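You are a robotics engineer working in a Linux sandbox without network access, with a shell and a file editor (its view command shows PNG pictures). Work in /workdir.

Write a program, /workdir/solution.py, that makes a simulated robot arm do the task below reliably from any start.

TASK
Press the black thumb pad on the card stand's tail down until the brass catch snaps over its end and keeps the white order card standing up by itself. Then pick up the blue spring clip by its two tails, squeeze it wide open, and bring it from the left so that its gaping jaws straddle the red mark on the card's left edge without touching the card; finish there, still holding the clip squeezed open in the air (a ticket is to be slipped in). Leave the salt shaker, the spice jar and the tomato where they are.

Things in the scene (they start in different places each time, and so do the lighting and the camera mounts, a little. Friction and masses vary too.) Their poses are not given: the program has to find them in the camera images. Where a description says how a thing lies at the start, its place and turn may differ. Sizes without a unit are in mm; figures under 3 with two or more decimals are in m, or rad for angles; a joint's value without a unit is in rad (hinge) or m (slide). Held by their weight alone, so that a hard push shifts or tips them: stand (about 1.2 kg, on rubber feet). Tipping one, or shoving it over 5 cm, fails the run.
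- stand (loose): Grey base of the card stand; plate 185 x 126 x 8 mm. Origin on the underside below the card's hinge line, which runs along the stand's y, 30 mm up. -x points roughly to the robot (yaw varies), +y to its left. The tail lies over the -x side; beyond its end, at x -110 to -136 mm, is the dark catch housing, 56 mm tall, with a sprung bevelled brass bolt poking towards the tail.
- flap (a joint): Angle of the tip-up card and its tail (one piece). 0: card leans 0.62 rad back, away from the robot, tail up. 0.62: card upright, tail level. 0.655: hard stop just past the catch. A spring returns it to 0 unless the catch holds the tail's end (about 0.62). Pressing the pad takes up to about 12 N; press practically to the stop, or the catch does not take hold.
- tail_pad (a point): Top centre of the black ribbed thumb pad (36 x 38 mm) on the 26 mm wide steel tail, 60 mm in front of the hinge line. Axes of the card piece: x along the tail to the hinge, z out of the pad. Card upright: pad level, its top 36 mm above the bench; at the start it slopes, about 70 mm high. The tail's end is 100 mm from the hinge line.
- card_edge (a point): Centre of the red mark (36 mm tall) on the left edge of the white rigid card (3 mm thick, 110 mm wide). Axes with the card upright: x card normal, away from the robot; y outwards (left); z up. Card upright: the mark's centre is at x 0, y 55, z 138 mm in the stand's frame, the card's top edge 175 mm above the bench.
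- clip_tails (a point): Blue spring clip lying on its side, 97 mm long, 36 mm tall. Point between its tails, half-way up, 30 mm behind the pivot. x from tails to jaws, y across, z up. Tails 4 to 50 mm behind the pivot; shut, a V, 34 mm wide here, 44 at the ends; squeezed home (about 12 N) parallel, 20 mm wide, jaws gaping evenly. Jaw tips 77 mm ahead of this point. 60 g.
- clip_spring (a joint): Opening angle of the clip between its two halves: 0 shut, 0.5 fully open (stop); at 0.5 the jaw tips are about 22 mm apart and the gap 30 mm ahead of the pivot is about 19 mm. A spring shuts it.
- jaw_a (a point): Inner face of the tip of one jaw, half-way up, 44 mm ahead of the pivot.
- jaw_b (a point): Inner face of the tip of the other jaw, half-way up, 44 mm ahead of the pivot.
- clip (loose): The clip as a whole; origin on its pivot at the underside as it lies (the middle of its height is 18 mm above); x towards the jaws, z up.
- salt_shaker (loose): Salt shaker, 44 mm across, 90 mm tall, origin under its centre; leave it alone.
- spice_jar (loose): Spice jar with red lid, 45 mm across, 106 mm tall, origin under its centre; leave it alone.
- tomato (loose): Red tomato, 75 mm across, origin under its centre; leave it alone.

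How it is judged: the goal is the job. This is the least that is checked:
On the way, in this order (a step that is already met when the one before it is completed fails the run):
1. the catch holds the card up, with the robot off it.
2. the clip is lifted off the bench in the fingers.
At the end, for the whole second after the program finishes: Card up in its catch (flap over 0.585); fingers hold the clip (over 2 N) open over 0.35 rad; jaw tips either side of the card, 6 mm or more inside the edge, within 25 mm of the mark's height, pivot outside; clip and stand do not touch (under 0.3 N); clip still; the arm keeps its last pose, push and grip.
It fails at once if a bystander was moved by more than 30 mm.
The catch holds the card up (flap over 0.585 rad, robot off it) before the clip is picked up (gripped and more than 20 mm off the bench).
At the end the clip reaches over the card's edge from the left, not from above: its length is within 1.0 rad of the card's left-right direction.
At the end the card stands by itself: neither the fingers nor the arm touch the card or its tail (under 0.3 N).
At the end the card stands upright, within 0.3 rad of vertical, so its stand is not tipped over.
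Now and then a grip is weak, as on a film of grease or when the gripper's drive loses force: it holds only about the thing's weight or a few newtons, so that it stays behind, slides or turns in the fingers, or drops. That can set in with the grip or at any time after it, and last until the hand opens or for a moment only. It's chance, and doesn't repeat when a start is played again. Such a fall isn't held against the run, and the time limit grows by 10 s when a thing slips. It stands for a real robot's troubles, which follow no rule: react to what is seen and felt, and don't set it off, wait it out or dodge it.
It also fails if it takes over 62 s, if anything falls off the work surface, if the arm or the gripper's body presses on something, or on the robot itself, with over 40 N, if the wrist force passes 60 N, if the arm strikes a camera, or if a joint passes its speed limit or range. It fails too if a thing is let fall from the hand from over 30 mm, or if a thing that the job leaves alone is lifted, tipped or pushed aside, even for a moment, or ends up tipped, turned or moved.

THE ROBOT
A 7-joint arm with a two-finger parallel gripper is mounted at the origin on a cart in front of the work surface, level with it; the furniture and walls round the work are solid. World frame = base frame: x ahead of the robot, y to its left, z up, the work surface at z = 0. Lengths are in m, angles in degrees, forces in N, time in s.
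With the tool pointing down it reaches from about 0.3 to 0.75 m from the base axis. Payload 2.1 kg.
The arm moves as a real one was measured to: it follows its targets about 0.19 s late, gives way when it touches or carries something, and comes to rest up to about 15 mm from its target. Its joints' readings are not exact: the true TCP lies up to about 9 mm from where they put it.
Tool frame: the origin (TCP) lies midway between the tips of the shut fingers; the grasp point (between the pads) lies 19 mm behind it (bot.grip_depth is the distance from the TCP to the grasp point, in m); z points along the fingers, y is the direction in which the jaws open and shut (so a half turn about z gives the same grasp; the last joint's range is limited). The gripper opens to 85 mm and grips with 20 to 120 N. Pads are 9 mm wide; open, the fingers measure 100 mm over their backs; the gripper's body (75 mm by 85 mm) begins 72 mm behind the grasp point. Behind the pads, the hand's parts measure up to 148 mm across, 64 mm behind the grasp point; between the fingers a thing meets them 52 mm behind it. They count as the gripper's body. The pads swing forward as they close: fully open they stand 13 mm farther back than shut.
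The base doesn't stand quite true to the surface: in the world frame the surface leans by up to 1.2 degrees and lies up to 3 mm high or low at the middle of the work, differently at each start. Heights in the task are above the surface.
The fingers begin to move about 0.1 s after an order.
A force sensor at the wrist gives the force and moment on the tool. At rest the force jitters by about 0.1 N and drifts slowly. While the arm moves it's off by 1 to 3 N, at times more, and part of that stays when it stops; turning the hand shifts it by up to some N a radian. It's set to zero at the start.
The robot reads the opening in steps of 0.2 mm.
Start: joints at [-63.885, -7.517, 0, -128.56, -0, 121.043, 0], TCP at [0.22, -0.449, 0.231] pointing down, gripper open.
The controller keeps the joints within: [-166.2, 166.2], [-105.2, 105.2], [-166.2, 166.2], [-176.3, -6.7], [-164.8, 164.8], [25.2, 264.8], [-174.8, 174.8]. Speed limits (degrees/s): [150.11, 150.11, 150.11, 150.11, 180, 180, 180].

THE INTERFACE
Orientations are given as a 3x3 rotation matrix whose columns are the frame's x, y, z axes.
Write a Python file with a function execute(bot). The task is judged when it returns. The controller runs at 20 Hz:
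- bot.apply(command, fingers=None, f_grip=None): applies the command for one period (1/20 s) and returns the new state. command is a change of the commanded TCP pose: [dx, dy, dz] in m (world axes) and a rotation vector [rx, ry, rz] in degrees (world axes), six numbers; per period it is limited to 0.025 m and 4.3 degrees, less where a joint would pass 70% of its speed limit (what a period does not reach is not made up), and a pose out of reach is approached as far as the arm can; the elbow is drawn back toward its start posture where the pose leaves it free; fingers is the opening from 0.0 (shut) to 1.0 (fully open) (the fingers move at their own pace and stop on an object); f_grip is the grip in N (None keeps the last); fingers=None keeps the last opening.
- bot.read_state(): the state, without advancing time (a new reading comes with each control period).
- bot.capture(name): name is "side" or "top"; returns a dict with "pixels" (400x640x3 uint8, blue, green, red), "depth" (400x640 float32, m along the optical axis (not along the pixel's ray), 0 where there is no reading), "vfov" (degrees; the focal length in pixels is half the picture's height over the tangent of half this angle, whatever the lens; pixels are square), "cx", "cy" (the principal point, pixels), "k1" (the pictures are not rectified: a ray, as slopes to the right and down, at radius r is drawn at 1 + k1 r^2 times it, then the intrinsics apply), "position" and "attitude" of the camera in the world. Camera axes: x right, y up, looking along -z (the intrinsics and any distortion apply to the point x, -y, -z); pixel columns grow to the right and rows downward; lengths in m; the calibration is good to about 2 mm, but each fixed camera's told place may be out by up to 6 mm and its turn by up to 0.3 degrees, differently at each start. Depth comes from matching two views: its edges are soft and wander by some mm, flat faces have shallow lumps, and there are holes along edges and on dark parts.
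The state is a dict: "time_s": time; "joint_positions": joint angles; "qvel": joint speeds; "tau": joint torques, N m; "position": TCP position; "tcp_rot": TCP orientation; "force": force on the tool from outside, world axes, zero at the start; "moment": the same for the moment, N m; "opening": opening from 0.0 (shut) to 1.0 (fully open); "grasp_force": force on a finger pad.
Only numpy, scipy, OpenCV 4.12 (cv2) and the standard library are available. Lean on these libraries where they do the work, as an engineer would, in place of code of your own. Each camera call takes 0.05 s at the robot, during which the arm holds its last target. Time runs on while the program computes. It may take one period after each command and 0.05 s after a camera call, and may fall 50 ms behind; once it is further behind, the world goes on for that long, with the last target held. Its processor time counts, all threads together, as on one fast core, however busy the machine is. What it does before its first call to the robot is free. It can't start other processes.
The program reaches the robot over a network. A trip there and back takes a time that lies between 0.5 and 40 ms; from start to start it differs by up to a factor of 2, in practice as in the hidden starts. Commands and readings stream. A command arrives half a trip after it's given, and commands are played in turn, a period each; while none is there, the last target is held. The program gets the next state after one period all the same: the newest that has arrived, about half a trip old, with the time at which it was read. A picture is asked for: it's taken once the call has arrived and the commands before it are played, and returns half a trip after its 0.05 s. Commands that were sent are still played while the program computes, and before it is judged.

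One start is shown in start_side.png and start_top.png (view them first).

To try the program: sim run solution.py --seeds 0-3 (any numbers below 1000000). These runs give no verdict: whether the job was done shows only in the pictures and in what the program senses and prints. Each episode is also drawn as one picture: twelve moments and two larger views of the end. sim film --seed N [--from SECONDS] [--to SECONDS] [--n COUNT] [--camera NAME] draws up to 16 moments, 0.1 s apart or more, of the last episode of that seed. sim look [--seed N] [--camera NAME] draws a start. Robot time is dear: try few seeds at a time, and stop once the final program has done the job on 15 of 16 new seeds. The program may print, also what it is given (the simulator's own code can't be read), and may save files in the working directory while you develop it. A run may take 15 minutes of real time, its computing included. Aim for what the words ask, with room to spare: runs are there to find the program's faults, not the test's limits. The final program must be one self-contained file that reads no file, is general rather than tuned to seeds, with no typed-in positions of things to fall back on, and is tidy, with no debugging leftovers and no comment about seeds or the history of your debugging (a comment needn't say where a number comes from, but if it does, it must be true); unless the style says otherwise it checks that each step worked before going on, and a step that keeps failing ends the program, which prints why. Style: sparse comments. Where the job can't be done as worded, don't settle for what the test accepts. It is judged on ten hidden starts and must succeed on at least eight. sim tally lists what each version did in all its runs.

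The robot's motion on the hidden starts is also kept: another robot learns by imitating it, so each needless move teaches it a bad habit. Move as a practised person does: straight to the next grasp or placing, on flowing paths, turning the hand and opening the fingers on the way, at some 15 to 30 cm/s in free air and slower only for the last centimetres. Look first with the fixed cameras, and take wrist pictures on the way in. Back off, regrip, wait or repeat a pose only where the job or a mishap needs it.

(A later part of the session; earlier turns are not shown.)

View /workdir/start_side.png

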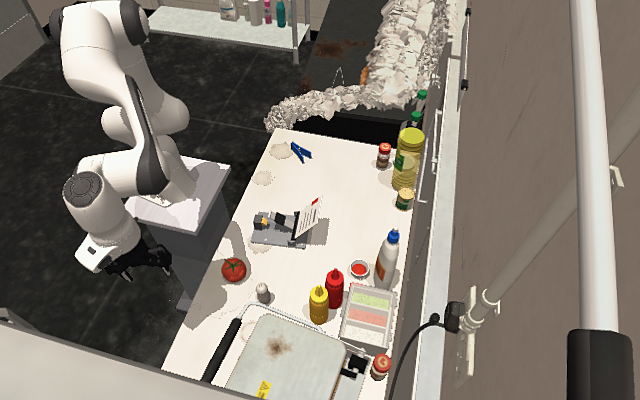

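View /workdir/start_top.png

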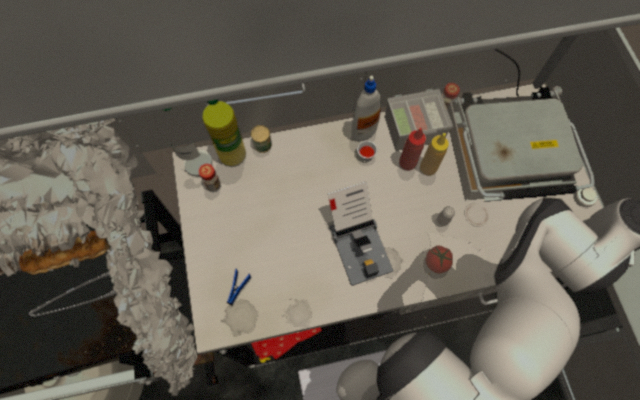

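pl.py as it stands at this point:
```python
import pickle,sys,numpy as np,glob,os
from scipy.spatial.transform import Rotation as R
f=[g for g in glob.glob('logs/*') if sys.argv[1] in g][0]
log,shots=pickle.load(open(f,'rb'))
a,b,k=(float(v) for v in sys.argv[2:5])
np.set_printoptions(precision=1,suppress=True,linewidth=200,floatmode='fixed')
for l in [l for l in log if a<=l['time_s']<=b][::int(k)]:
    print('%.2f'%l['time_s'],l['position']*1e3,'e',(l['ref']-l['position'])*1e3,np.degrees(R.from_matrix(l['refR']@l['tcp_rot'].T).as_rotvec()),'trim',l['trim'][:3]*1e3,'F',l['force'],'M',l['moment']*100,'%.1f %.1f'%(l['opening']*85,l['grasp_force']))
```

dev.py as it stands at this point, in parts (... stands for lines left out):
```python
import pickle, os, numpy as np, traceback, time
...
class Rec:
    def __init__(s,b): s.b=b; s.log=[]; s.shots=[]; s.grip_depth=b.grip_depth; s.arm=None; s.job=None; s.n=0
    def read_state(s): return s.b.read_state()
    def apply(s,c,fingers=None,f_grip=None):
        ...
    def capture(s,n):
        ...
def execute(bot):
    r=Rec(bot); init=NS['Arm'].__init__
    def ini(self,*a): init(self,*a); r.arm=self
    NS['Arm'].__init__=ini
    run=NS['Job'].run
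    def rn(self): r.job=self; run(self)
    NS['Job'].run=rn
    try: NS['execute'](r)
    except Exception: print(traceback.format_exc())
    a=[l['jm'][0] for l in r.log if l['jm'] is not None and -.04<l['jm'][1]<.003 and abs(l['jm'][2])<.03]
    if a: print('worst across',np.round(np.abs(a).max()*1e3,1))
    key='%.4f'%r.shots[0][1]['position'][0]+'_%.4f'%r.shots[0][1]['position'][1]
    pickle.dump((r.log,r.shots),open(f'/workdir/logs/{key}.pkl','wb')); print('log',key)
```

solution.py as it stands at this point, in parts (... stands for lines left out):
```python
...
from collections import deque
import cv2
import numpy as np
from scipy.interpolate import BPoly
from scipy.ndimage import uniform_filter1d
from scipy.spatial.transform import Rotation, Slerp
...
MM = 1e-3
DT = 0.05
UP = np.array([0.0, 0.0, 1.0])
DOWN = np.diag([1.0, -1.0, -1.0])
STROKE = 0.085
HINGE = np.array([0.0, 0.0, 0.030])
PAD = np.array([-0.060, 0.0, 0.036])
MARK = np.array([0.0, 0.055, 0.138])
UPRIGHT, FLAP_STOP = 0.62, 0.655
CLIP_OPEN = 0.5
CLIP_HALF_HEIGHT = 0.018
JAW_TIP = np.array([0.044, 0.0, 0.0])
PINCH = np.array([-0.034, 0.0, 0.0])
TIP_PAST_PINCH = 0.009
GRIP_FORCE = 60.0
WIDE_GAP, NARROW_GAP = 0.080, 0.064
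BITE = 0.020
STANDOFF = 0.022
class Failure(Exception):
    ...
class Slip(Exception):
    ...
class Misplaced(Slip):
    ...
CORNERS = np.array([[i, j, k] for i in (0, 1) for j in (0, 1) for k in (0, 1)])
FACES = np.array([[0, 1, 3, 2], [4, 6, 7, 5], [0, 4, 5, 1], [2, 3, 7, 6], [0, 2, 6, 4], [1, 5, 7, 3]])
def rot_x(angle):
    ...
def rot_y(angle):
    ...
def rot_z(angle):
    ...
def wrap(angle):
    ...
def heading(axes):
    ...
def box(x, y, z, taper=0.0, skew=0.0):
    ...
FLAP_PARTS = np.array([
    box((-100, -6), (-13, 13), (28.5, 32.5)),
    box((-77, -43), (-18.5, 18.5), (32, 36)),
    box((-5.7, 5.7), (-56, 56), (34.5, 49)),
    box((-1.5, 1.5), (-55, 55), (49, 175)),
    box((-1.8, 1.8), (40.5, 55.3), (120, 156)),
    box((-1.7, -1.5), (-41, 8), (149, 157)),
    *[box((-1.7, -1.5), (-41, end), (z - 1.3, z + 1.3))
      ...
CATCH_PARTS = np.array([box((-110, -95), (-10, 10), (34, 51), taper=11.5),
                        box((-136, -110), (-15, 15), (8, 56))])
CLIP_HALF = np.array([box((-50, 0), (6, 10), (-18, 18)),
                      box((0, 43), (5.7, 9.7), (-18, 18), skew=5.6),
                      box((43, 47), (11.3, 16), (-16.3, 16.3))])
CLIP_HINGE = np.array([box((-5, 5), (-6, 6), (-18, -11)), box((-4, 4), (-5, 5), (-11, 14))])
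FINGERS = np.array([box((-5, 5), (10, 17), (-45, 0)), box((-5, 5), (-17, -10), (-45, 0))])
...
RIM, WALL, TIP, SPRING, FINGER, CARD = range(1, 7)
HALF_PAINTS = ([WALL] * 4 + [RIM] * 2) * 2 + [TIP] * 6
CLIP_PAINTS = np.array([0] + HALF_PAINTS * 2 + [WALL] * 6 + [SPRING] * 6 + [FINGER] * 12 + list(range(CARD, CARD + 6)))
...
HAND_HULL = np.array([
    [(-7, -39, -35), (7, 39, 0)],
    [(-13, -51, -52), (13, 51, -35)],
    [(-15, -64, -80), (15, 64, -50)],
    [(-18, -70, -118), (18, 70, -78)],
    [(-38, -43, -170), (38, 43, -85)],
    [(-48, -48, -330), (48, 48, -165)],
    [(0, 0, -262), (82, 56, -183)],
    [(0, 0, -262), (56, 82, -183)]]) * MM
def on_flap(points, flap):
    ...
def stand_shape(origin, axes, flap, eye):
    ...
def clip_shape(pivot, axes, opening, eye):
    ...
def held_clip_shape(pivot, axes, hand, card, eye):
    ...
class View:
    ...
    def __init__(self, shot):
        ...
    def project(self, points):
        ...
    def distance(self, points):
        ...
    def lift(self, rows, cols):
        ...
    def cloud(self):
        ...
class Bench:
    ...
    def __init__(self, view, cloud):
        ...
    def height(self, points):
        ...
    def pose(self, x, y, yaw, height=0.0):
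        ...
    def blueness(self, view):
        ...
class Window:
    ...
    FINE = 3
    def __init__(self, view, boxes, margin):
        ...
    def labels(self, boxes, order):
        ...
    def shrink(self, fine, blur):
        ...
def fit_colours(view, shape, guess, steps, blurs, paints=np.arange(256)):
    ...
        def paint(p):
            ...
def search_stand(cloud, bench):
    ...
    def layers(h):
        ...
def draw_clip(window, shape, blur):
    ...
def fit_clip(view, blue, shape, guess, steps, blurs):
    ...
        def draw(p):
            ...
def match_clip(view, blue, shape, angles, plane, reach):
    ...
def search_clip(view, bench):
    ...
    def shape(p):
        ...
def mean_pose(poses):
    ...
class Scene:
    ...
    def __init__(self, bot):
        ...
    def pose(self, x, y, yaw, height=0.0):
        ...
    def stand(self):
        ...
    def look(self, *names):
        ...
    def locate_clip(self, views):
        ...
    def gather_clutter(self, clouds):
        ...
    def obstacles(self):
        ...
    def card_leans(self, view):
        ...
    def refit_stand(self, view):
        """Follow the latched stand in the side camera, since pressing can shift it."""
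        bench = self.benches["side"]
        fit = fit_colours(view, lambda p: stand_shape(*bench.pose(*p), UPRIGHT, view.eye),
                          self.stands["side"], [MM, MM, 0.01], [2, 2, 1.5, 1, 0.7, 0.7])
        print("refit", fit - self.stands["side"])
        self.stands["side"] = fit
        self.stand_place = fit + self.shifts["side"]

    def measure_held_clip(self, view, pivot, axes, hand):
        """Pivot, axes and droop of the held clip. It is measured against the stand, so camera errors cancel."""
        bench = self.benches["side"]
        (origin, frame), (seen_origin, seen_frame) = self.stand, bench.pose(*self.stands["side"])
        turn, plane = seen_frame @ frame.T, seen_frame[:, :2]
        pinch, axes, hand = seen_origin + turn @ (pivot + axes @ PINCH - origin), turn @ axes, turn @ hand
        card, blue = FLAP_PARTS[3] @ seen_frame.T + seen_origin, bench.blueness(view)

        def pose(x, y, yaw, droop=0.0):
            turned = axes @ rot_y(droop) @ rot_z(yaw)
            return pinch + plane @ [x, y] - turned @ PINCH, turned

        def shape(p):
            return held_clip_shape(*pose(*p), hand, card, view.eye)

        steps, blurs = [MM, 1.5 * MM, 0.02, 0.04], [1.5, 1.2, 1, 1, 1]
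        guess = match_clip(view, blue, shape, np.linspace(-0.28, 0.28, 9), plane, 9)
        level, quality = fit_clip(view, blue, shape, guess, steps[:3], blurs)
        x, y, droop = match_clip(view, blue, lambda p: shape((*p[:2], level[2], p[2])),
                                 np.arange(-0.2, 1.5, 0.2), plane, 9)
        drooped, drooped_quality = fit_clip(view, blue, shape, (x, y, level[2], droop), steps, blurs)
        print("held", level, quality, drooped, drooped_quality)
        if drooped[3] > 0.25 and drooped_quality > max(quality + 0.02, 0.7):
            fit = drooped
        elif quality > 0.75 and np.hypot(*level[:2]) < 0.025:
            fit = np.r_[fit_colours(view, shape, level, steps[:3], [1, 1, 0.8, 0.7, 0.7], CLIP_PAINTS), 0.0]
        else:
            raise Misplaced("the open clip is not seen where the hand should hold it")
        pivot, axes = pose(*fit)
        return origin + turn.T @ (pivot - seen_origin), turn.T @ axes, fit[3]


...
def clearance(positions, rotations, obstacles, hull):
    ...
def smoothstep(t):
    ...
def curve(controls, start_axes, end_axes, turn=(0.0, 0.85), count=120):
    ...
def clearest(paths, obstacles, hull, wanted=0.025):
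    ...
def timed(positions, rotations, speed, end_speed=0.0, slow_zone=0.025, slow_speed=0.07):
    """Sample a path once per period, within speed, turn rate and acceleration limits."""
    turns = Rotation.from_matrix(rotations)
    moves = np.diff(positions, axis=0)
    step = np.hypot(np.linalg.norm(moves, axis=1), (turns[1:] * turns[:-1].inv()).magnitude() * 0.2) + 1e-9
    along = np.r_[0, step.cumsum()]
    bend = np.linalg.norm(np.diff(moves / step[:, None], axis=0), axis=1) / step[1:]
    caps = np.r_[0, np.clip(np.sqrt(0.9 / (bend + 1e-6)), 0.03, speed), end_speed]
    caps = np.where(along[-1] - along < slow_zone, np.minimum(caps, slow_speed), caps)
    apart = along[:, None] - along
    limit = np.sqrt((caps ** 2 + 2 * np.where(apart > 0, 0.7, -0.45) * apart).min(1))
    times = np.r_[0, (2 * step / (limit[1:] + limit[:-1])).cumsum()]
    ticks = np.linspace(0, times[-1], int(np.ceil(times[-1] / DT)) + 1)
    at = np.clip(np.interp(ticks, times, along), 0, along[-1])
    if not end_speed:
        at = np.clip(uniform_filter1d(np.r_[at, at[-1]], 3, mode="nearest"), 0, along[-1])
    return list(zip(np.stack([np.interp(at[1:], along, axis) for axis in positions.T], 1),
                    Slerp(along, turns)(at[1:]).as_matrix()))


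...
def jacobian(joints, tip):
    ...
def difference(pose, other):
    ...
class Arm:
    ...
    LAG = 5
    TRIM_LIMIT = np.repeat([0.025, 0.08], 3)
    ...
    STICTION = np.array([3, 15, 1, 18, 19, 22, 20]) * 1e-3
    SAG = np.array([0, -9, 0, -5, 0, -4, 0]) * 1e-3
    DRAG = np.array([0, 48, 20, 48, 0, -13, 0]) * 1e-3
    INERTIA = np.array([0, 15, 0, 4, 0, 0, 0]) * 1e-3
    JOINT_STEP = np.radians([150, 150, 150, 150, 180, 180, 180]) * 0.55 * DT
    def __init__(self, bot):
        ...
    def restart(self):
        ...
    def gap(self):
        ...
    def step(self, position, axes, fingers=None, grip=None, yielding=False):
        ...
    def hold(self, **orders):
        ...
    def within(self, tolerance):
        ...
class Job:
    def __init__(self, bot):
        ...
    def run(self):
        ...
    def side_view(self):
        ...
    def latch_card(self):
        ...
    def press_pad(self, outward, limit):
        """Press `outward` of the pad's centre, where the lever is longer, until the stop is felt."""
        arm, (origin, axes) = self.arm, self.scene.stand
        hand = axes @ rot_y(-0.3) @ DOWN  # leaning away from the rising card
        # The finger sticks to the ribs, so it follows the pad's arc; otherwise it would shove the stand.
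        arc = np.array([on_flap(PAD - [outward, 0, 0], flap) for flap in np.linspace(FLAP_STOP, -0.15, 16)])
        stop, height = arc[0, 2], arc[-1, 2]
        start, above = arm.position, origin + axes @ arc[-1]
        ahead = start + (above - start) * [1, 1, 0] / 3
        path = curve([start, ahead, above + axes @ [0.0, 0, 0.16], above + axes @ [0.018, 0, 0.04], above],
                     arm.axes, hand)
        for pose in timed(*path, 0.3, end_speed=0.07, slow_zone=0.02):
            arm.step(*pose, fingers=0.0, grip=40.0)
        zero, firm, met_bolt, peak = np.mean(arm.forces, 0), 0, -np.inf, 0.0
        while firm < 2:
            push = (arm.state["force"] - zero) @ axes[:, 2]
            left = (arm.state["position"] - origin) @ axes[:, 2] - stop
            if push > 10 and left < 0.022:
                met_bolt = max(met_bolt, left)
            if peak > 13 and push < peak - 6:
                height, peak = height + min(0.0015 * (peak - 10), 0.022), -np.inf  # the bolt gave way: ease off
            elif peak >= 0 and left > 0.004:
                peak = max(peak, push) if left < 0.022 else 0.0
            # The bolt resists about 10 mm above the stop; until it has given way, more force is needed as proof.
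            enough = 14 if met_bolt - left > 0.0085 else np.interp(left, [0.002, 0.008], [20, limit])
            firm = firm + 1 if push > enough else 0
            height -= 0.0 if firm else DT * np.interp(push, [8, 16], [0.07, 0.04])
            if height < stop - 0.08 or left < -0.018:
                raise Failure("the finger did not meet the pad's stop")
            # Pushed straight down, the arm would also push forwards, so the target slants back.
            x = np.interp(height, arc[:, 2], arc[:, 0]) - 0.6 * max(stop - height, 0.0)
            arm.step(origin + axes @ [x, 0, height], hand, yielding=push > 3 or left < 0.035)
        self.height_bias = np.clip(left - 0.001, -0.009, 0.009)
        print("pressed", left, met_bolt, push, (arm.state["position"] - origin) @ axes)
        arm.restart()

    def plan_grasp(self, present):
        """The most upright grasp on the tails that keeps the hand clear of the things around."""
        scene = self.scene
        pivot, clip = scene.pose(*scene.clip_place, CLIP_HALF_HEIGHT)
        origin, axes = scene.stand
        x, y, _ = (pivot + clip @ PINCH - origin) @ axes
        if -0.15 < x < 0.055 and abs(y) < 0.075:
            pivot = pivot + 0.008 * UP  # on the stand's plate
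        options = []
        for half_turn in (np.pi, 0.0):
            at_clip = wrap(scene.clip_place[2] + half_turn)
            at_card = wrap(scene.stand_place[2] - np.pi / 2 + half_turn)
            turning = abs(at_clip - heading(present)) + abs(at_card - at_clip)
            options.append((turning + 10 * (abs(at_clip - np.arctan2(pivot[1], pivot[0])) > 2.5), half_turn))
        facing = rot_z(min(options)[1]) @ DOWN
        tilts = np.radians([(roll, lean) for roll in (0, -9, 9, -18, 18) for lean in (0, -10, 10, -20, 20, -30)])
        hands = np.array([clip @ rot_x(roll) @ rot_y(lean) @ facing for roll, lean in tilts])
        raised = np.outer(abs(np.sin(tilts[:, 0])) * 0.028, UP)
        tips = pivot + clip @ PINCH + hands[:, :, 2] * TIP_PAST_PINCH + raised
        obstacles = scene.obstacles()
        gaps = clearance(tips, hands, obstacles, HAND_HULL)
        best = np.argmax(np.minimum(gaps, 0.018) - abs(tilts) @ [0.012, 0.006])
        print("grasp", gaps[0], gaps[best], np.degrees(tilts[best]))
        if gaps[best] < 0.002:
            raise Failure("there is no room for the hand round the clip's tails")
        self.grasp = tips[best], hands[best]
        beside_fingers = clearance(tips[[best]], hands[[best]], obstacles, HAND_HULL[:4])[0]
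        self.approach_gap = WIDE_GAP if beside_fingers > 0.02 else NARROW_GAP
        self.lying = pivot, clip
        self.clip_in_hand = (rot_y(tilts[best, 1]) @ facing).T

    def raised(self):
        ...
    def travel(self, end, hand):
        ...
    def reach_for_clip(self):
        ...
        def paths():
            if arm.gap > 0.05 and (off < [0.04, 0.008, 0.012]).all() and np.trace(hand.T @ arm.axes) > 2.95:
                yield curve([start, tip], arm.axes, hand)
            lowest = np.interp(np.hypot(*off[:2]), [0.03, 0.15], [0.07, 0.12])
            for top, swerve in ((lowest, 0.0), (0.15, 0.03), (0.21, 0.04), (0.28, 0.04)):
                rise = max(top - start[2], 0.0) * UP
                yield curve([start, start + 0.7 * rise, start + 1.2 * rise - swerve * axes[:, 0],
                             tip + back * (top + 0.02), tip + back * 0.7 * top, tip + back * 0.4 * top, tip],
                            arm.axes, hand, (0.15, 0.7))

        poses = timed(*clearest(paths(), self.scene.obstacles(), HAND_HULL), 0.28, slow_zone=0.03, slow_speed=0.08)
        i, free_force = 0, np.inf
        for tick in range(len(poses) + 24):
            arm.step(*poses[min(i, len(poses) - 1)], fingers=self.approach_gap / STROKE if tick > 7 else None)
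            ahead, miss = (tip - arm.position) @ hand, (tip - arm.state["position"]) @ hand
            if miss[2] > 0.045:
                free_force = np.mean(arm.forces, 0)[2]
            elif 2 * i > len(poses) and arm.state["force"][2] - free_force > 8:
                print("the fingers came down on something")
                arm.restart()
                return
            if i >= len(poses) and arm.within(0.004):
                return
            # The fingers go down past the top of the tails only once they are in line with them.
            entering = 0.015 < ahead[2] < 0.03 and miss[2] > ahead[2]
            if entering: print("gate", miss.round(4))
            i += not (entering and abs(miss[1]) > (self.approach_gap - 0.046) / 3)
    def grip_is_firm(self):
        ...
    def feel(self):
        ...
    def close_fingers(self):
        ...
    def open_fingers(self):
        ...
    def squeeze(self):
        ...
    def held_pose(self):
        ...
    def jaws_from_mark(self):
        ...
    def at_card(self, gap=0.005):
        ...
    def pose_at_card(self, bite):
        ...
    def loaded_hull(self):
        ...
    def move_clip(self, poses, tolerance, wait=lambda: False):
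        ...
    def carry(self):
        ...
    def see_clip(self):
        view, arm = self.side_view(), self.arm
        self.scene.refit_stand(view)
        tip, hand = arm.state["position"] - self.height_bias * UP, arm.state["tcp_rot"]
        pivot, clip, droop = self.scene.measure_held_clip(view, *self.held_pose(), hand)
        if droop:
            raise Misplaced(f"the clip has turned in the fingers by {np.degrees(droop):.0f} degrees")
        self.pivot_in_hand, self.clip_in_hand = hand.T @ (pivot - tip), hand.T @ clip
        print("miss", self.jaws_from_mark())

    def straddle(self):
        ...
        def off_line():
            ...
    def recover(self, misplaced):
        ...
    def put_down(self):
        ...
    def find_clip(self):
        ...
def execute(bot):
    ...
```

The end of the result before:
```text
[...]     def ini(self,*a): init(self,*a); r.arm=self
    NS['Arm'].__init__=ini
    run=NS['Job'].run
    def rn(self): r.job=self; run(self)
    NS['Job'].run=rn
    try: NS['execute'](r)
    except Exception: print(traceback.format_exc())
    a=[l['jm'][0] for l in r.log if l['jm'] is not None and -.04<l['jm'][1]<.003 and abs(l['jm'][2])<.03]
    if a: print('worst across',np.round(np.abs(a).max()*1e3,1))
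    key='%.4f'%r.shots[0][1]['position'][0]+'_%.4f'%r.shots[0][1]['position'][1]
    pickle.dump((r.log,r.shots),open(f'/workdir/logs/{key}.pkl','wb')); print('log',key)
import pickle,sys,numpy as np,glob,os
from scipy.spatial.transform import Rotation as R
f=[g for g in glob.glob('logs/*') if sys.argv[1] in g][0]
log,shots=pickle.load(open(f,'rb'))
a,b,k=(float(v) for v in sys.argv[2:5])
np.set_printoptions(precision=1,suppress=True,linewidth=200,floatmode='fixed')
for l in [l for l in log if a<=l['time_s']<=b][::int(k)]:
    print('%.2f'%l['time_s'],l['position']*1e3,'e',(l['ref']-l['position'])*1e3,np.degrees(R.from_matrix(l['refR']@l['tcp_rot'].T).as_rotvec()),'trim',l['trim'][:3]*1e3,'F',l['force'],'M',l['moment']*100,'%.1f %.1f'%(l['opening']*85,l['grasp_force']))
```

```bash
cd /workdir && sed -n 683,700p solution.py; echo ......; sed -n 886,1100p solution.py; cat sh3.py; cat rp.py; cat t5.py
```

```bash
cd /workdir && sim tally; python3 pl.py 0.0795 2.0 8 2
```

```text
    def press_pad(self, outward, limit):
        """Press `outward` of the pad's centre, where the lever is longer, until the stop is felt."""
        arm, (origin, axes) = self.arm, self.scene.stand
        hand = axes @ rot_y(-0.3) @ DOWN  # leaning away from the rising card
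        # The finger sticks to the ribs, so it follows the pad's arc; otherwise it would shove the stand.
        arc = np.array([on_flap(PAD - [outward, 0, 0], flap) for flap in np.linspace(FLAP_STOP, -0.15, 16)])
        stop, height = arc[0, 2], arc[-1, 2]
        start, above = arm.position, origin + axes @ arc[-1]
        ahead = start + (above - start) * [1, 1, 0] / 3
        path = curve([start, ahead, above + axes @ [0.0, 0, 0.16], above + axes @ [0.018, 0, 0.04], above],
                     arm.axes, hand)
        for pose in timed(*path, 0.3, end_speed=0.07, slow_zone=0.02):
            arm.step(*pose, fingers=0.0, grip=40.0)
        zero, firm, met_bolt, peak = np.mean(arm.forces, 0), 0, -np.inf, 0.0
        while firm < 2:
            push = (arm.state["force"] - zero) @ axes[:, 2]
            left = (arm.state["position"] - origin) @ axes[:, 2] - stop
            if push > 10 and left < 0.022:
......

    def straddle(self):
        arm, (origin, axes) = self.arm, self.scene.stand

        def off_line():
            """True while the jaws are about to pass the edge, but are not yet centred on it."""
            across, outwards, _ = self.jaws_from_mark()
            ahead = (arm.state["position"] - arm.position) @ axes[:, 1]
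            return outwards > 0 and outwards - ahead < 0.004 and abs(across) > 0.004

        if not self.at_card():
            self.see_clip()
            end, hand = self.pose_at_card(BITE)
            lined_up = self.pose_at_card(-0.4 * self.jaws_from_mark()[1])[0]
            path = curve([arm.position, lined_up, lined_up, lined_up, end], arm.axes, hand, (0.0, 0.5))
            self.move_clip(timed(*path, 0.07, slow_speed=0.05), 0.0025, off_line)
        for _ in range(4):
            self.see_clip()
            miss = abs(self.jaws_from_mark() + [0, BITE, 0])
            if (miss < [0.0035, 0.007, 0.012]).all() and self.grip_is_firm():
                return
            end, hand = self.pose_at_card(BITE)
            self.move_clip(timed(*curve([arm.position, end], arm.axes, hand), 0.04), 0.002)
        raise Failure("the jaws do not come to rest astride the mark")

    def recover(self, misplaced):
        """Get the fingers round the tails again, unless the grip is sound after all."""
        arm = self.arm
        if self.pivot_in_hand is not None:
            for _ in range(arm.LAG):
                arm.hold()
            if self.grip_is_firm() and not misplaced:
                return
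            if arm.gap > 0.0215 and self.at_card(-0.008):
                # The clip has shut on the card and hangs there, so it can be taken afresh in place.
                self.open_fingers()
                if self.close_fingers():
                    return
            if self.at_card(0.015):
                out = arm.position + self.scene.stand[1][:, 1] * (STANDOFF - self.jaws_from_mark()[1])
                for pose in timed(*curve([arm.position, out], arm.axes, arm.axes), 0.12, slow_zone=0.0):
                    arm.step(*pose)
            if arm.gap > 0.006:
                self.put_down()
        self.open_fingers()
        self.find_clip()
        self.plan_grasp(arm.axes)
        self.reach_for_clip()

    def put_down(self):
        """Lay the clip on the bench, drawing it backwards so that drooping jaws trail out level."""
        arm, scene = self.arm, self.scene
        pivot, clip = self.held_pose()
        draw = min(0.06, 0.6 * max(scene.benches["side"].height(pivot) - CLIP_HALF_HEIGHT, 0.0))
        places = [(*(pivot - draw * clip[:, 0])[:2], heading(clip)), scene.clip_place]
        for place in places:
            pivot, clip = scene.pose(*place, CLIP_HALF_HEIGHT + 0.001)
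            hand = clip @ self.clip_in_hand.T
            end = pivot - hand @ self.pivot_in_hand + self.height_bias * UP
            gap = clearance(end[None], hand[None], scene.obstacles(), self.loaded_hull())[0]
            if gap > 0.015 and 0.33 < pivot[0] < 0.7 and abs(pivot[1]) < 0.32:
                break
        start, over = arm.position, end + draw * clip[:, 0] + UP * (arm.position - end)[2] * 0.6
        paths = (curve([start, start + lift * UP, over + lift * UP, over, end], arm.axes, hand, (0.0, 0.6))
                 for lift in (0, 0.08, 0.2))
        zero = np.mean(arm.forces, 0)
        poses = timed(*clearest(paths, scene.obstacles(), self.loaded_hull()), 0.2, slow_zone=0.04)
        for pose in poses + poses[-1:] * arm.LAG:
            arm.step(*pose, grip=20.0, yielding=pose[0][2] < 0.1)
            if arm.gap < 0.006 or arm.state["force"][2] - zero[2] > 14:
                arm.restart()
                return

    def find_clip(self):
        """Look for the loose clip from here, then with the hand raised, then with the arm out of the way."""
        arm, scene = self.arm, self.scene
        for pose, cameras in ((None, ["side"]), (self.raised(), ["side"]), (self.home, ["side", "top"])):
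            if pose:
                self.travel(*pose)
            last = None
            for _ in range(4):
                place = scene.locate_clip(scene.look(*cameras))
                if place is not None and last is not None and np.allclose(place[:2], last[:2], atol=0.003):
                    scene.clip_place = place
                    return
                last = place
                arm.hold()
        raise Failure("the clip is not to be found lying on its side")


def execute(bot):
    try:
        Job(bot).run()
        print("done: the card is latched and the open clip straddles the mark")
    except Failure as failure:
        print(f"stopped: {failure}")
import pickle,sys,glob
from solution import *
t=[]
for key in sys.argv[1:]:
  f=[g for g in glob.glob('logs/*') if key in g][0]
  log,shots=pickle.load(open(f,'rb'));last=-1
  for n,c,s in shots[2:]:
    if s['time_s']-last<.5: continue
    last=s['time_s']
    v=View(c);u,w=v.project(np.array([.56,.13,.04])).astype(int)
    im=v.image[w-60:w+50,u-60:u+60]
    im=cv2.resize(im,None,fx=4,fy=4,interpolation=cv2.INTER_CUBIC);cv2.putText(im,'%s %.2f'%(key,s['time_s']),(5,20),0,.7,(0,0,255),2);t.append(im)
while len(t)%4:t.append(t[0]*0)
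cv2.imwrite('pics/a.png',np.vstack([np.hstack(t[i:i+4]) for i in range(0,len(t),4)]))
import pickle,glob,numpy as np
from solution import *
np.set_printoptions(precision=4,suppress=True,linewidth=200)
class B:
    def __init__(s,sh): s.sh=sh;s.st=sh[0][2]
    def capture(s,n): return s.sh[0 if n=='top' else 1][1]
    def read_state(s): return s.st
def cases(pat='*'):
    for f in sorted(glob.glob(f'logs/{pat}*')):
        log,shots=pickle.load(open(f,'rb'))
        sc=Scene(B(shots))
        yield f[5:11],sc,[(View(c),s) for n,c,s in shots[2:] if n=='side' and s['grasp_force']>30 and s['position'][2]>.1],log,shots
from rp import *; import time,solution as S
T=[]
for key,sc,held,log,shots in cases():
    b=sc.benches['side'];sc.refit_stand(View(shots[2][1]))
    for v,s in held[:4]:
        sc.refit_stand(v);hand=s['tcp_rot']
        pin=s['position']-hand[:,2]*.009; pin[2]=sc.pose(pin[0],pin[1],0,.138)[0][2];A=hand@DOWN.T@rot_z(np.pi)
        try: p,A2,_=sc.measure_held_clip(v,pin-A@PINCH,A,hand)
        except Slip as e: print(e);continue
        print('=',key,(hand.T@(p+A2@JAW_TIP-s['position']))*1e3,heading(A.T@A2))
        (o,F),(so,sF)=sc.stand,b.pose(*sc.stands['side']);tr=sF@F.T
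        bx=clip_shape(so+tr@(p-o),tr@A2,.5,v.eye)[0]
        lo=v.project(bx[6].mean(0)).astype(int)-[13,22];im=cv2.resize(v.image[lo[1]:lo[1]+46,lo[0]:lo[0]+26],None,fx=10,fy=10,interpolation=0)
        for x in [*bx[:6],FLAP_PARTS[3]@sF.T+so]:
            uv=((v.project(x)-lo+.5)*10).astype(np.int32);cv2.polylines(im,[uv[[1,3,7,5]]],True,(0,255,0),1)
        for x in bx[[2,5]]:
            uv=((v.project(x)-lo+.5)*10).astype(np.int32);cv2.polylines(im,[uv[[4,5,7,6]]],True,(0,255,255),1)
        cv2.putText(im,key,(5,20),0,.6,(0,0,255),2);T.append(im)
while len(T)%7:T.append(T[0]*0)
cv2.imwrite('pics/a.png',np.vstack([np.hstack(T[i:i+7]) for i in range(0,len(T),7)][:4]))
```

```text
version 1, cap.py: 12 runs, on seeds 0-11; peak wrist force 0 N, highest fall 0 mm, largest shift of a thing to be left alone 2 mm
version 2, dev.py: 15 runs, on seeds 0-7; peak wrist force 55 N, highest fall 0 mm, largest shift of a thing to be left alone 2 mm
version 3, dev.py: 16 runs, on seeds 8-20; peak wrist force 50 N, highest fall 77 mm, largest shift of a thing to be left alone 2 mm
The program as it stands hasn't run.
2.04 [ 386.0 -163.0  210.3] e [28.2 36.4 -2.4] [-0.9 -2.9  8.2] trim [-0.7 -1.3  0.1] F [-2.5 -0.6  0.2] M [12.4 27.9 -5.0] 0.0 0.0
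2.14 [ 397.1 -141.8  206.4] e [30.7 37.2 -3.6] [-0.7 -2.9  7.8] trim [-0.7 -1.4  0.2] F [-2.5 -1.9  0.2] M [ 9.9 30.6 -6.2] 0.0 0.0
2.24 [ 407.2 -119.7  199.8] e [34.5 37.3 -3.4] [-0.7 -3.0  7.2] trim [-0.6 -1.5  0.3] F [-3.6 -2.3  0.1] M [11.4 38.8 -5.6] 0.0 0.0
2.34 [418.0 -97.9 191.5] e [37.9 38.0 -2.9] [-0.6 -3.1  6.4] trim [-0.5 -1.6  0.4] F [-4.4 -3.2 -0.6] M [ 7.4 42.8 -6.1] 0.0 0.0
2.44 [430.3 -76.3 183.0] e [39.9 39.1 -4.2] [-0.5 -3.0  5.3] trim [-0.4 -1.7  0.5] F [-4.9 -2.1 -1.7] M [ 8.2 46.2 -4.9] 0.0 0.0
2.54 [445.6 -55.7 176.6] e [ 38.8  40.7 -10.4] [-0.1 -2.2  3.7] trim [-0.3 -1.7  0.7] F [-4.7 -4.3 -2.7] M [ 7.0 48.4 -8.5] 0.0 0.0
2.64 [462.3 -34.5 170.9] e [ 34.7  39.2 -19.7] [-0.0 -1.2  2.1] trim [-0.1 -1.8  0.8] F [-5.2 -4.7 -1.3] M [ 0.6 45.0 -8.3] 0.0 0.0
2.74 [477.1 -12.7 161.1] e [ 29.1  31.8 -26.0] [-0.0 -0.7  0.8] trim [-0.0 -1.8  0.9] F [-4.5 -2.2  0.4] M [ 6.4 47.0 -8.9] 0.0 0.0
2.84 [489.5   5.9 147.9] e [ 22.2  22.5 -28.5] [ 0.5 -0.6 -0.1] trim [ 0.1 -1.8  1.0] F [-3.9 -1.9 -0.5] M [ 9.2 45.9 -6.2] 0.0 0.0
2.94 [499.2  20.5 133.7] e [ 14.8  12.8 -28.0] [ 0.8 -0.4 -0.6] trim [ 0.3 -1.9  1.1] F [-3.3 -1.6 -1.0] M [10.4 48.1 -4.5] 0.0 0.0
3.04 [505.5  29.5 119.9] e [  8.8   5.8 -24.2] [ 0.7 -0.1 -0.7] trim [ 0.5 -1.9  1.1] F [-4.4 -4.0 -1.3] M [11.2 49.3 -6.4] 0.0 0.0
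3.14 [507.4  33.7 106.6] e [  6.2   2.2 -17.9] [ 0.6 -0.1 -0.6] trim [ 0.9 -2.0  1.0] F [-3.7 -3.2 -1.5] M [ 7.0 51.8 -7.0] 0.0 0.0
3.24 [505.6  34.7  94.0] e [  6.6   1.5 -12.1] [ 0.5 -0.6 -0.4] trim [ 1.5 -2.0  1.0] F [-4.8 -3.9 -1.2] M [ 7.9 52.2 -7.1] 0.0 0.0
3.34 [503.8  33.2  83.6] e [ 6.1  2.9 -8.3] [ 0.4 -0.9 -0.1] trim [ 2.3 -1.9  1.2] F [-4.3 -3.2 -2.1] M [ 4.4 51.6 -7.7] 0.0 0.0
3.44 [502.8  31.4  75.2] e [ 0.2  4.5 -6.9] [ 0.2 -0.9  0.1] trim [ 3.1 -1.6  1.7] F [-5.1 -3.7  1.6] M [20.1 42.0 -4.0] -0.0 1.2
3.54 [501.1  30.8  69.3] e [-3.2  4.9 -8.1] [ 0.2 -0.7  0.1] trim [ 3.1 -1.6  1.7] F [-4.5 -2.9  1.9] M [25.1 46.9 -2.1] -0.0 1.5
3.64 [497.4  31.1  64.1] e [ -3.2   4.5 -10.0] [ 0.2 -0.5  0.0] trim [ 3.4 -1.4  1.9] F [-0.9 -4.2 -0.1] M [-15.6 -63.1 -11.2] 0.0 1.4
3.74 [494.5  31.1  58.1] e [ -3.2   4.4 -10.9] [ 0.1 -0.2  0.0] trim [ 3.4 -1.4  1.9] F [-0.9 -4.4  1.3] M [-19.0 -61.4 -13.5] 0.0 1.6
3.84 [492.4  30.9  51.6] e [ -2.9   4.4 -11.5] [ 0.0 -0.1  0.0] trim [ 3.4 -1.4  1.9] F [-2.1 -4.8  2.0] M [ -6.8 -62.7  -9.9] -0.0 1.7
3.94 [491.9  30.7  47.5] e [ -3.3   4.4 -13.8] [-0.1  0.3  0.1] trim [ 3.4 -1.4  1.9] F [-10.2  -3.4  11.7] M [ 36.4 116.1   0.6] -0.0 6.5
4.04 [492.0  30.8  47.1] e [ -4.8   4.3 -18.4] [0.1 0.8 0.2] trim [ 3.4 -1.4  1.9] F [-12.1  -3.0  10.6] M [ 18.7 162.5  -5.6] -0.0 5.6
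4.14 [492.1  30.8  47.1] e [ -8.0   4.1 -23.7] [0.2 1.2 0.3] trim [ 3.4 -1.4  1.9] F [-13.7  -3.5  11.1] M [ 14.9 198.0  -6.9] -0.0 5.9
4.24 [491.7  30.8  46.8] e [-10.4   4.0 -28.2] [0.3 1.7 0.3] trim [ 3.4 -1.4  1.9] F [-10.7  -4.6  14.2] M [-18.0  80.6 -17.1] -0.0 7.7
4.34 [491.4  30.8  45.9] e [-12.5   3.9 -31.3] [0.0 2.3 0.3] trim [ 3.4 -1.4  1.9] F [-10.5  -4.2  16.2] M [-14.4  54.7 -13.9] -0.0 9.0
4.44 [491.2  30.7  44.8] e [-14.6   3.9 -34.3] [-0.3  2.7  0.3] trim [ 3.4 -1.4  1.9] F [-12.1  -4.5  17.4] M [-13.5  88.1 -17.4] -0.0 9.4
4.54 [490.5  30.7  42.6] e [-16.4   3.9 -36.3] [-0.4  2.9  0.4] trim [ 3.4 -1.4  1.9] F [-3.7 -2.2  6.4] M [ 7.6 -9.3 -9.1] -0.0 3.4
4.64 [489.2  30.8  35.1] e [-11.0   3.9 -21.6] [-0.6  2.7  0.3] trim [ 3.4 -1.4  1.9] F [-7.6 -6.6 19.3] M [-101.4  -73.9  -45.2] 0.0 12.0
4.74 [490.1  30.9  36.7] e [-11.8   3.7 -23.3] [-0.7  3.1  0.3] trim [ 3.4 -1.4  1.9] F [-10.4  -5.5   1.7] M [-41.3 161.6 -26.2] -0.0 2.3
4.84 [491.7  31.8  39.8] e [-1.6 -0.9  1.9] [-0.0  0.2  0.1] trim [ 3.3 -1.5  1.7] F [-4.3 -3.5 -1.2] M [ 3.5 55.9 -7.3] 0.0 0.0
4.94 [492.6  32.0  40.5] e [-2.7 -1.0 10.7] [-0.2  0.3  0.4] trim [ 3.1 -1.6  1.4] F [-5.3 -3.9 -3.1] M [ -0.6  69.1 -10.2] 0.0 0.0
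5.04 [497.0  33.2  46.9] e [-7.7 -1.9 21.4] [-0.6  0.8  0.6] trim [ 2.9 -1.6  1.1] F [-4.7 -4.3 -3.1] M [ -0.4  65.5 -10.6] 0.0 0.0
5.14 [502.9  35.7  60.2] e [-14.9  -2.6  31.8] [-0.9  1.5  0.6] trim [ 2.7 -1.7  1.0] F [-2.9 -3.8 -3.3] M [ -1.5  66.1 -11.6] 0.0 0.0
5.24 [508.1  39.7  80.1] e [-21.0  -1.4  38.7] [-0.9  2.4  0.2] trim [ 2.4 -1.8  0.8] F [-3.9 -3.5 -1.6] M [  1.0  63.3 -10.4] 0.0 0.0
5.34 [509.4  43.9 102.6] e [-21.6   4.6  41.2] [-0.8  3.6  1.0] trim [ 2.3 -2.0  0.6] F [-3.9 -5.3 -1.3] M [ 2.1 64.7 -9.8] 13.4 0.0
5.44 [507.4  46.1 125.5] e [-16.6  17.6  38.9] [-0.6  5.0  3.1] trim [ 2.1 -2.1  0.5] F [-4.6 -4.1 -1.5] M [ 3.6 63.0 -9.0] 28.3 0.0
5.54 [504.5  47.8 147.1] e [-8.7 34.5 32.3] [-0.6  6.5  5.7] trim [ 1.9 -2.2  0.4] F [-6.8 -5.0 -2.2] M [ -5.7  74.4 -13.8] 43.2 0.0
5.64 [506.2  55.7 170.1] e [-3.7 46.8 19.1] [-0.6  7.2  7.4] trim [ 1.7 -2.1  0.4] F [-5.6 -6.3 -0.7] M [-13.1  69.4 -16.3] 58.1 0.0
5.74 [511.8  73.4 192.5] e [-1.7 49.9  2.3] [-0.9  7.4  8.0] trim [ 1.5 -2.0  0.2] F [-5.9 -5.0  0.7] M [ -6.1  49.8 -11.7] 73.0 0.0
5.84 [514.9  95.8 206.1] e [ 3.4 48.6 -9.3] [-1.4  7.1  8.1] trim [ 1.3 -1.8  0.0] F [-4.2 -5.2 -0.5] M [ -7.0  46.5 -11.1] 80.1 0.0
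5.94 [517.9 119.2 210.6] e [  9.2  46.3 -14.9] [-1.8  6.6  7.8] trim [ 1.1 -1.7 -0.2] F [-6.0 -6.4 -0.4] M [ -9.3  45.4 -10.7] 80.1 0.0
6.04 [522.9 142.5 209.3] e [ 13.4  44.4 -18.2] [-2.0  6.0  7.3] trim [ 1.0 -1.7 -0.4] F [-5.7 -6.3 -1.0] M [ -7.5  38.6 -10.9] 80.1 0.0
6.14 [530.1 165.2 204.4] e [ 15.9  42.9 -21.8] [-2.0  5.2  6.5] trim [ 0.9 -1.6 -0.6] F [-4.2 -5.7  1.7] M [ -8.2  31.1 -10.8] 80.1 0.0
6.24 [538.3 187.7 196.1] e [ 17.2  40.7 -27.0] [-1.7  4.1  5.2] trim [ 0.9 -1.6 -0.7] F [-3.4 -5.8  1.2] M [ -7.8  22.4 -10.9] 80.1 0.0
6.34 [546.3 210.2 183.8] e [ 17.9  35.8 -33.8] [-1.2  2.6  3.0] trim [ 0.8 -1.7 -0.8] F [-3.8 -5.9  0.8] M [ -5.6  16.4 -12.7] 80.1 0.0
6.44 [554.0 231.1 166.4] e [ 16.7  27.4 -40.3] [-0.8  1.2  1.1] trim [ 0.8 -1.7 -0.8] F [-3.6 -6.2  0.7] M [  5.2   3.7 -10.6] 80.1 0.0
6.54 [560.5 247.2 145.1] e [ 14.1  18.2 -44.5] [-0.5  0.3  0.2] trim [ 0.9 -1.7 -0.7] F [-3.1 -6.6 -1.6] M [  1.6  10.7 -11.5] 80.1 0.0
6.64 [565.6 257.4 120.5] e [ 10.9  10.7 -42.8] [-0.4 -0.1 -0.1] trim [ 0.9 -1.7 -0.7] F [-4.0 -5.0 -0.1] M [  0.4  10.1 -10.9] 80.1 0.0
6.74 [567.2 261.9  93.4] e [ 10.1   7.0 -34.4] [-0.2 -0.5 -0.1] trim [ 1.0 -1.7 -0.6] F [-4.0 -4.7 -0.6] M [  3.5   5.9 -12.4] 80.1 0.0
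6.84 [565.2 261.9  66.4] e [ 12.4   7.1 -21.8] [ 0.1 -1.2 -0.1] trim [ 1.2 -1.6 -0.4] F [-3.8 -6.9 -0.1] M [ -4.2   9.3 -11.5] 80.1 0.0
6.94 [563.9 261.4  44.1] e [13.9  7.5 -9.8] [ 0.3 -1.6 -0.1] trim [ 1.7 -1.3  0.1] F [-4.8 -7.8 -0.5] M [ -4.3  10.9 -10.8] 80.1 0.0
7.04 [564.5 261.6  29.3] e [13.4  7.2 -3.0] [ 0.2 -1.6 -0.1] trim [ 2.4 -0.9  0.8] F [-3.8 -6.8  0.5] M [ -6.2  13.2 -10.8] 80.1 0.0
7.14 [568.8 263.5  23.3] e [ 9.2  5.1 -5.0] [-0.1 -0.9 -0.1] trim [ 3.3 -0.4  1.7] F [-3.9 -7.3 -1.0] M [ -5.9  13.4 -11.6] 80.1 0.0
7.24 [574.7 266.2  22.5] e [  3.4   2.4 -11.2] [-0.5 -0.2 -0.1] trim [ 3.9 -0.0  2.5] F [-3.1 -6.4  0.1] M [ -5.2   9.7 -11.7] 80.1 0.0
7.34 [578.1 267.7  20.6] e [  0.1   0.8 -13.3] [-0.6  0.1 -0.0] trim [4.1 0.2 2.7] F [-4.2 -6.2  0.1] M [ -5.4   9.5 -11.5] 80.1 0.0
7.44 [579.8 268.3  16.8] e [ -1.6   0.1 -11.0] [-0.7  0.2 -0.0] trim [4.1 0.3 2.3] F [-3.3 -6.8 -0.6] M [ -6.5  12.9 -12.3] 80.1 0.0
7.54 [580.6 268.7  13.6] e [-2.5 -0.2 -7.8] [-0.7  0.3 -0.0] trim [3.8 0.3 1.4] F [-3.7 -6.9 -0.5] M [ -7.1  13.5 -11.4] 80.1 0.0
7.64 [579.8 268.6  11.0] e [-1.7 -0.1 -5.2] [-0.6  0.2 -0.0] trim [3.4 0.3 0.4] F [-3.6 -7.1 -0.4] M [ -8.1  12.6 -12.1] 80.1 0.0
7.74 [578.4 268.5   8.4] e [-0.2 -0.1 -2.6] [-0.4  0.0 -0.0] trim [ 3.2  0.3 -0.3] F [-3.8 -6.8 -0.3] M [ -5.3  14.5 -11.4] 80.1 0.0
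7.89 [576.5 268.2   4.7] e [1.7 0.3 1.1] [-0.3 -0.3 -0.0] trim [ 3.3  0.3 -0.4] F [-4.1 -6.4 -0.3] M [ -6.5  14.1 -11.5] 80.1 0.0
7.99 [576.6 268.1   4.6] e [1.6 0.4 1.2] [-0.2 -0.3 -0.1] trim [ 3.6  0.3 -0.2] F [-3.8 -6.8 -0.0] M [ -3.3  11.2 -11.9] 66.7 0.0
```

```bash
cd /workdir && cat > t6.py <<'E'
import pickle,glob,sys
from solution import *
f=[g for g in glob.glob('logs/*') if sys.argv[1] in g][0]
log,shots=pickle.load(open(f,'rb'));t=[]
for n,c,s in shots[2:]:
    if s['grasp_force']<30: continue
    v=View(c);u,w=v.project(s['position']).astype(int)
    im=cv2.resize(v.image[w-40:w+40,u-35:u+35],None,fx=6,fy=6,interpolation=cv2.INTER_CUBIC);cv2.putText(im,'%.2f'%(s['time_s']),(5,20),0,.7,(0,0,255),2);t.append(im)
cv2.imwrite('pics/a.png',np.hstack(t))
E
python3 t6.py 0.0809
```

View /workdir/pics/a.png

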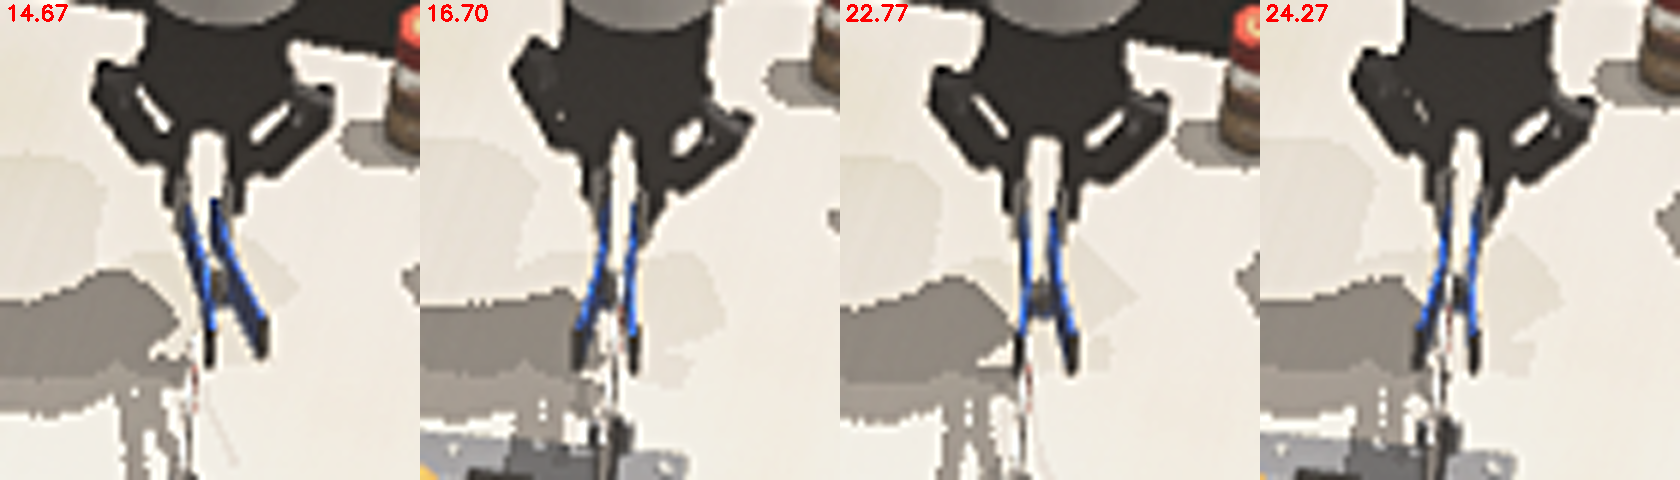

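```bash
cd /workdir && cp solution.py v_before_final.py && cat > ed.py <<'E'
s=open('solution.py').read()
def rep(a,b):
    global s
    assert s.count(a)==1,a
    s=s.replace(a,b)
rep('''        print("refit", fit - self.stands["side"])\n''','')
rep('''        print("held", level, quality, drooped, drooped_quality)
        if drooped[3] > 0.25 and drooped_quality > max(quality + 0.02, 0.7):
''','''        # Seen from its end, a drooping clip resembles a shifted one, so the fit that needs less shift is favoured.
        advantage = drooped_quality - quality - 4 * (np.hypot(*drooped[:2]) - np.hypot(*level[:2]))
        if drooped[3] > 0.25 and drooped_quality > 0.7 and advantage > 0.025:
''')
rep('''        print("pressed", left, met_bolt, push, (arm.state["position"] - origin) @ axes)\n''','')
rep('''        print("grasp", gaps[0], gaps[best], np.degrees(tilts[best]))\n''','')
rep('''        print("miss", self.jaws_from_mark())\n''','')
rep('''            if entering: print("gate", miss.round(4))\n''','')
rep('''            entering = 0.015 < ahead[2] < 0.03 and miss[2] > ahead[2]
''','''            entering = np.hypot(*ahead[:2]) < 0.01 and 0.015 < ahead[2] < min(0.03, miss[2])
''')
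rep('''        zero, firm, met_bolt, peak = np.mean(arm.forces, 0), 0, -np.inf, 0.0
''','''        zero, firm, met_bolt, peak, lowest = np.mean(arm.forces, 0), 0, -np.inf, 0.0, np.inf
''')
rep('''            if push > 10 and left < 0.022:
''','''            lowest = min(lowest, left)
            if push > 10 and left < 0.022:
''')
rep('np.clip(left - 0.001, -0.009, 0.009)','np.clip(lowest - 0.001, -0.009, 0.009)')
rep('0.7, -0.45)','0.7, -0.35)')
rep('''        print("done: the card is latched and the open clip straddles the mark")
''','''        print("done: the card is latched and the open clip straddles the mark")
''')
open('solution.py','w').write(s)
d=open('dev.py').read()
d=d.replace("    try: NS['execute'](r)","""    J=NS['Job']; see=J.see_clip; pg=J.plan_grasp; fc=NS['fit_clip']
    def sc(self):
        see(self); print('miss',(self.jaws_from_mark()*1e3).round(1))
    J.see_clip=sc
    def f2(*a):
        o=fc(*a); print('  fit',o[0].round(3),round(o[1],2)); return o
    NS['fit_clip']=f2
    if FAULT[0]=='droop':
        ang=float(FAULT[1]); FAULT[0]=''; sq=J.squeeze; done=[]
        def sq2(self):
            sq(self)
            if not done:
                done.append(1); P=NS['PINCH']; pinch=self.pivot_in_hand+self.clip_in_hand@P
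                self.clip_in_hand=self.clip_in_hand@NS['rot_y'](-ang); self.pivot_in_hand=pinch-self.clip_in_hand@P
        def pg2(self,present):
            pg(self,present)
            if not done:
                pv,cl=self.lying; h=cl@NS['rot_y'](-ang)@self.clip_in_hand.T
                self.grasp=pv+cl@NS['PINCH']+h[:,2]*.009,h; self.clip_in_hand=h.T@cl
        J.squeeze=sq2; J.plan_grasp=pg2
    try: NS['execute'](r)""")
open('dev.py','w').write(d)
E
python3 ed.py; echo "droop 0.6 0" > fault.txt; sim run dev.py --seeds 21
```

```text
seed 21: stopped at 13.13 s: the arm or the gripper's body pressed on something with over 40 N (gripper body/arm wrist3 on oil_bottle_c4) (13.13 s, 0.18 s of it while the program computed)
  peaks (forces smoothed over 0.04 s; joint_speed as a share of its limit): {'wrist_N': 41.39, 'joint_speed': 0.58}
  printed:
      fit [-3.000e-03 -1.000e-03  2.771e+00] 0.98
      fit [-0.005  0.003  2.75 ] 0.96
    at 9.5 s: no firm grip (gap 2 mm, 58 N)
      fit [0.012 0.009 0.087] 0.6
      fit [0.013 0.011 0.096] 0.59
      fit [0.015 0.011 0.197] 0.59
      fit [0.012 0.009 0.254] 0.59
      fit [-7.000e-03  2.000e-03  3.253e+00] 0.94
      fit [-6.000e-03  3.000e-03  3.246e+00] 0.94
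seed 21 drawn, picture: /workdir/pics/film_44_21.png
1 run
```

View /workdir/pics/film_44_21.png

View /workdir/start_top.png

View /workdir/start_side.png

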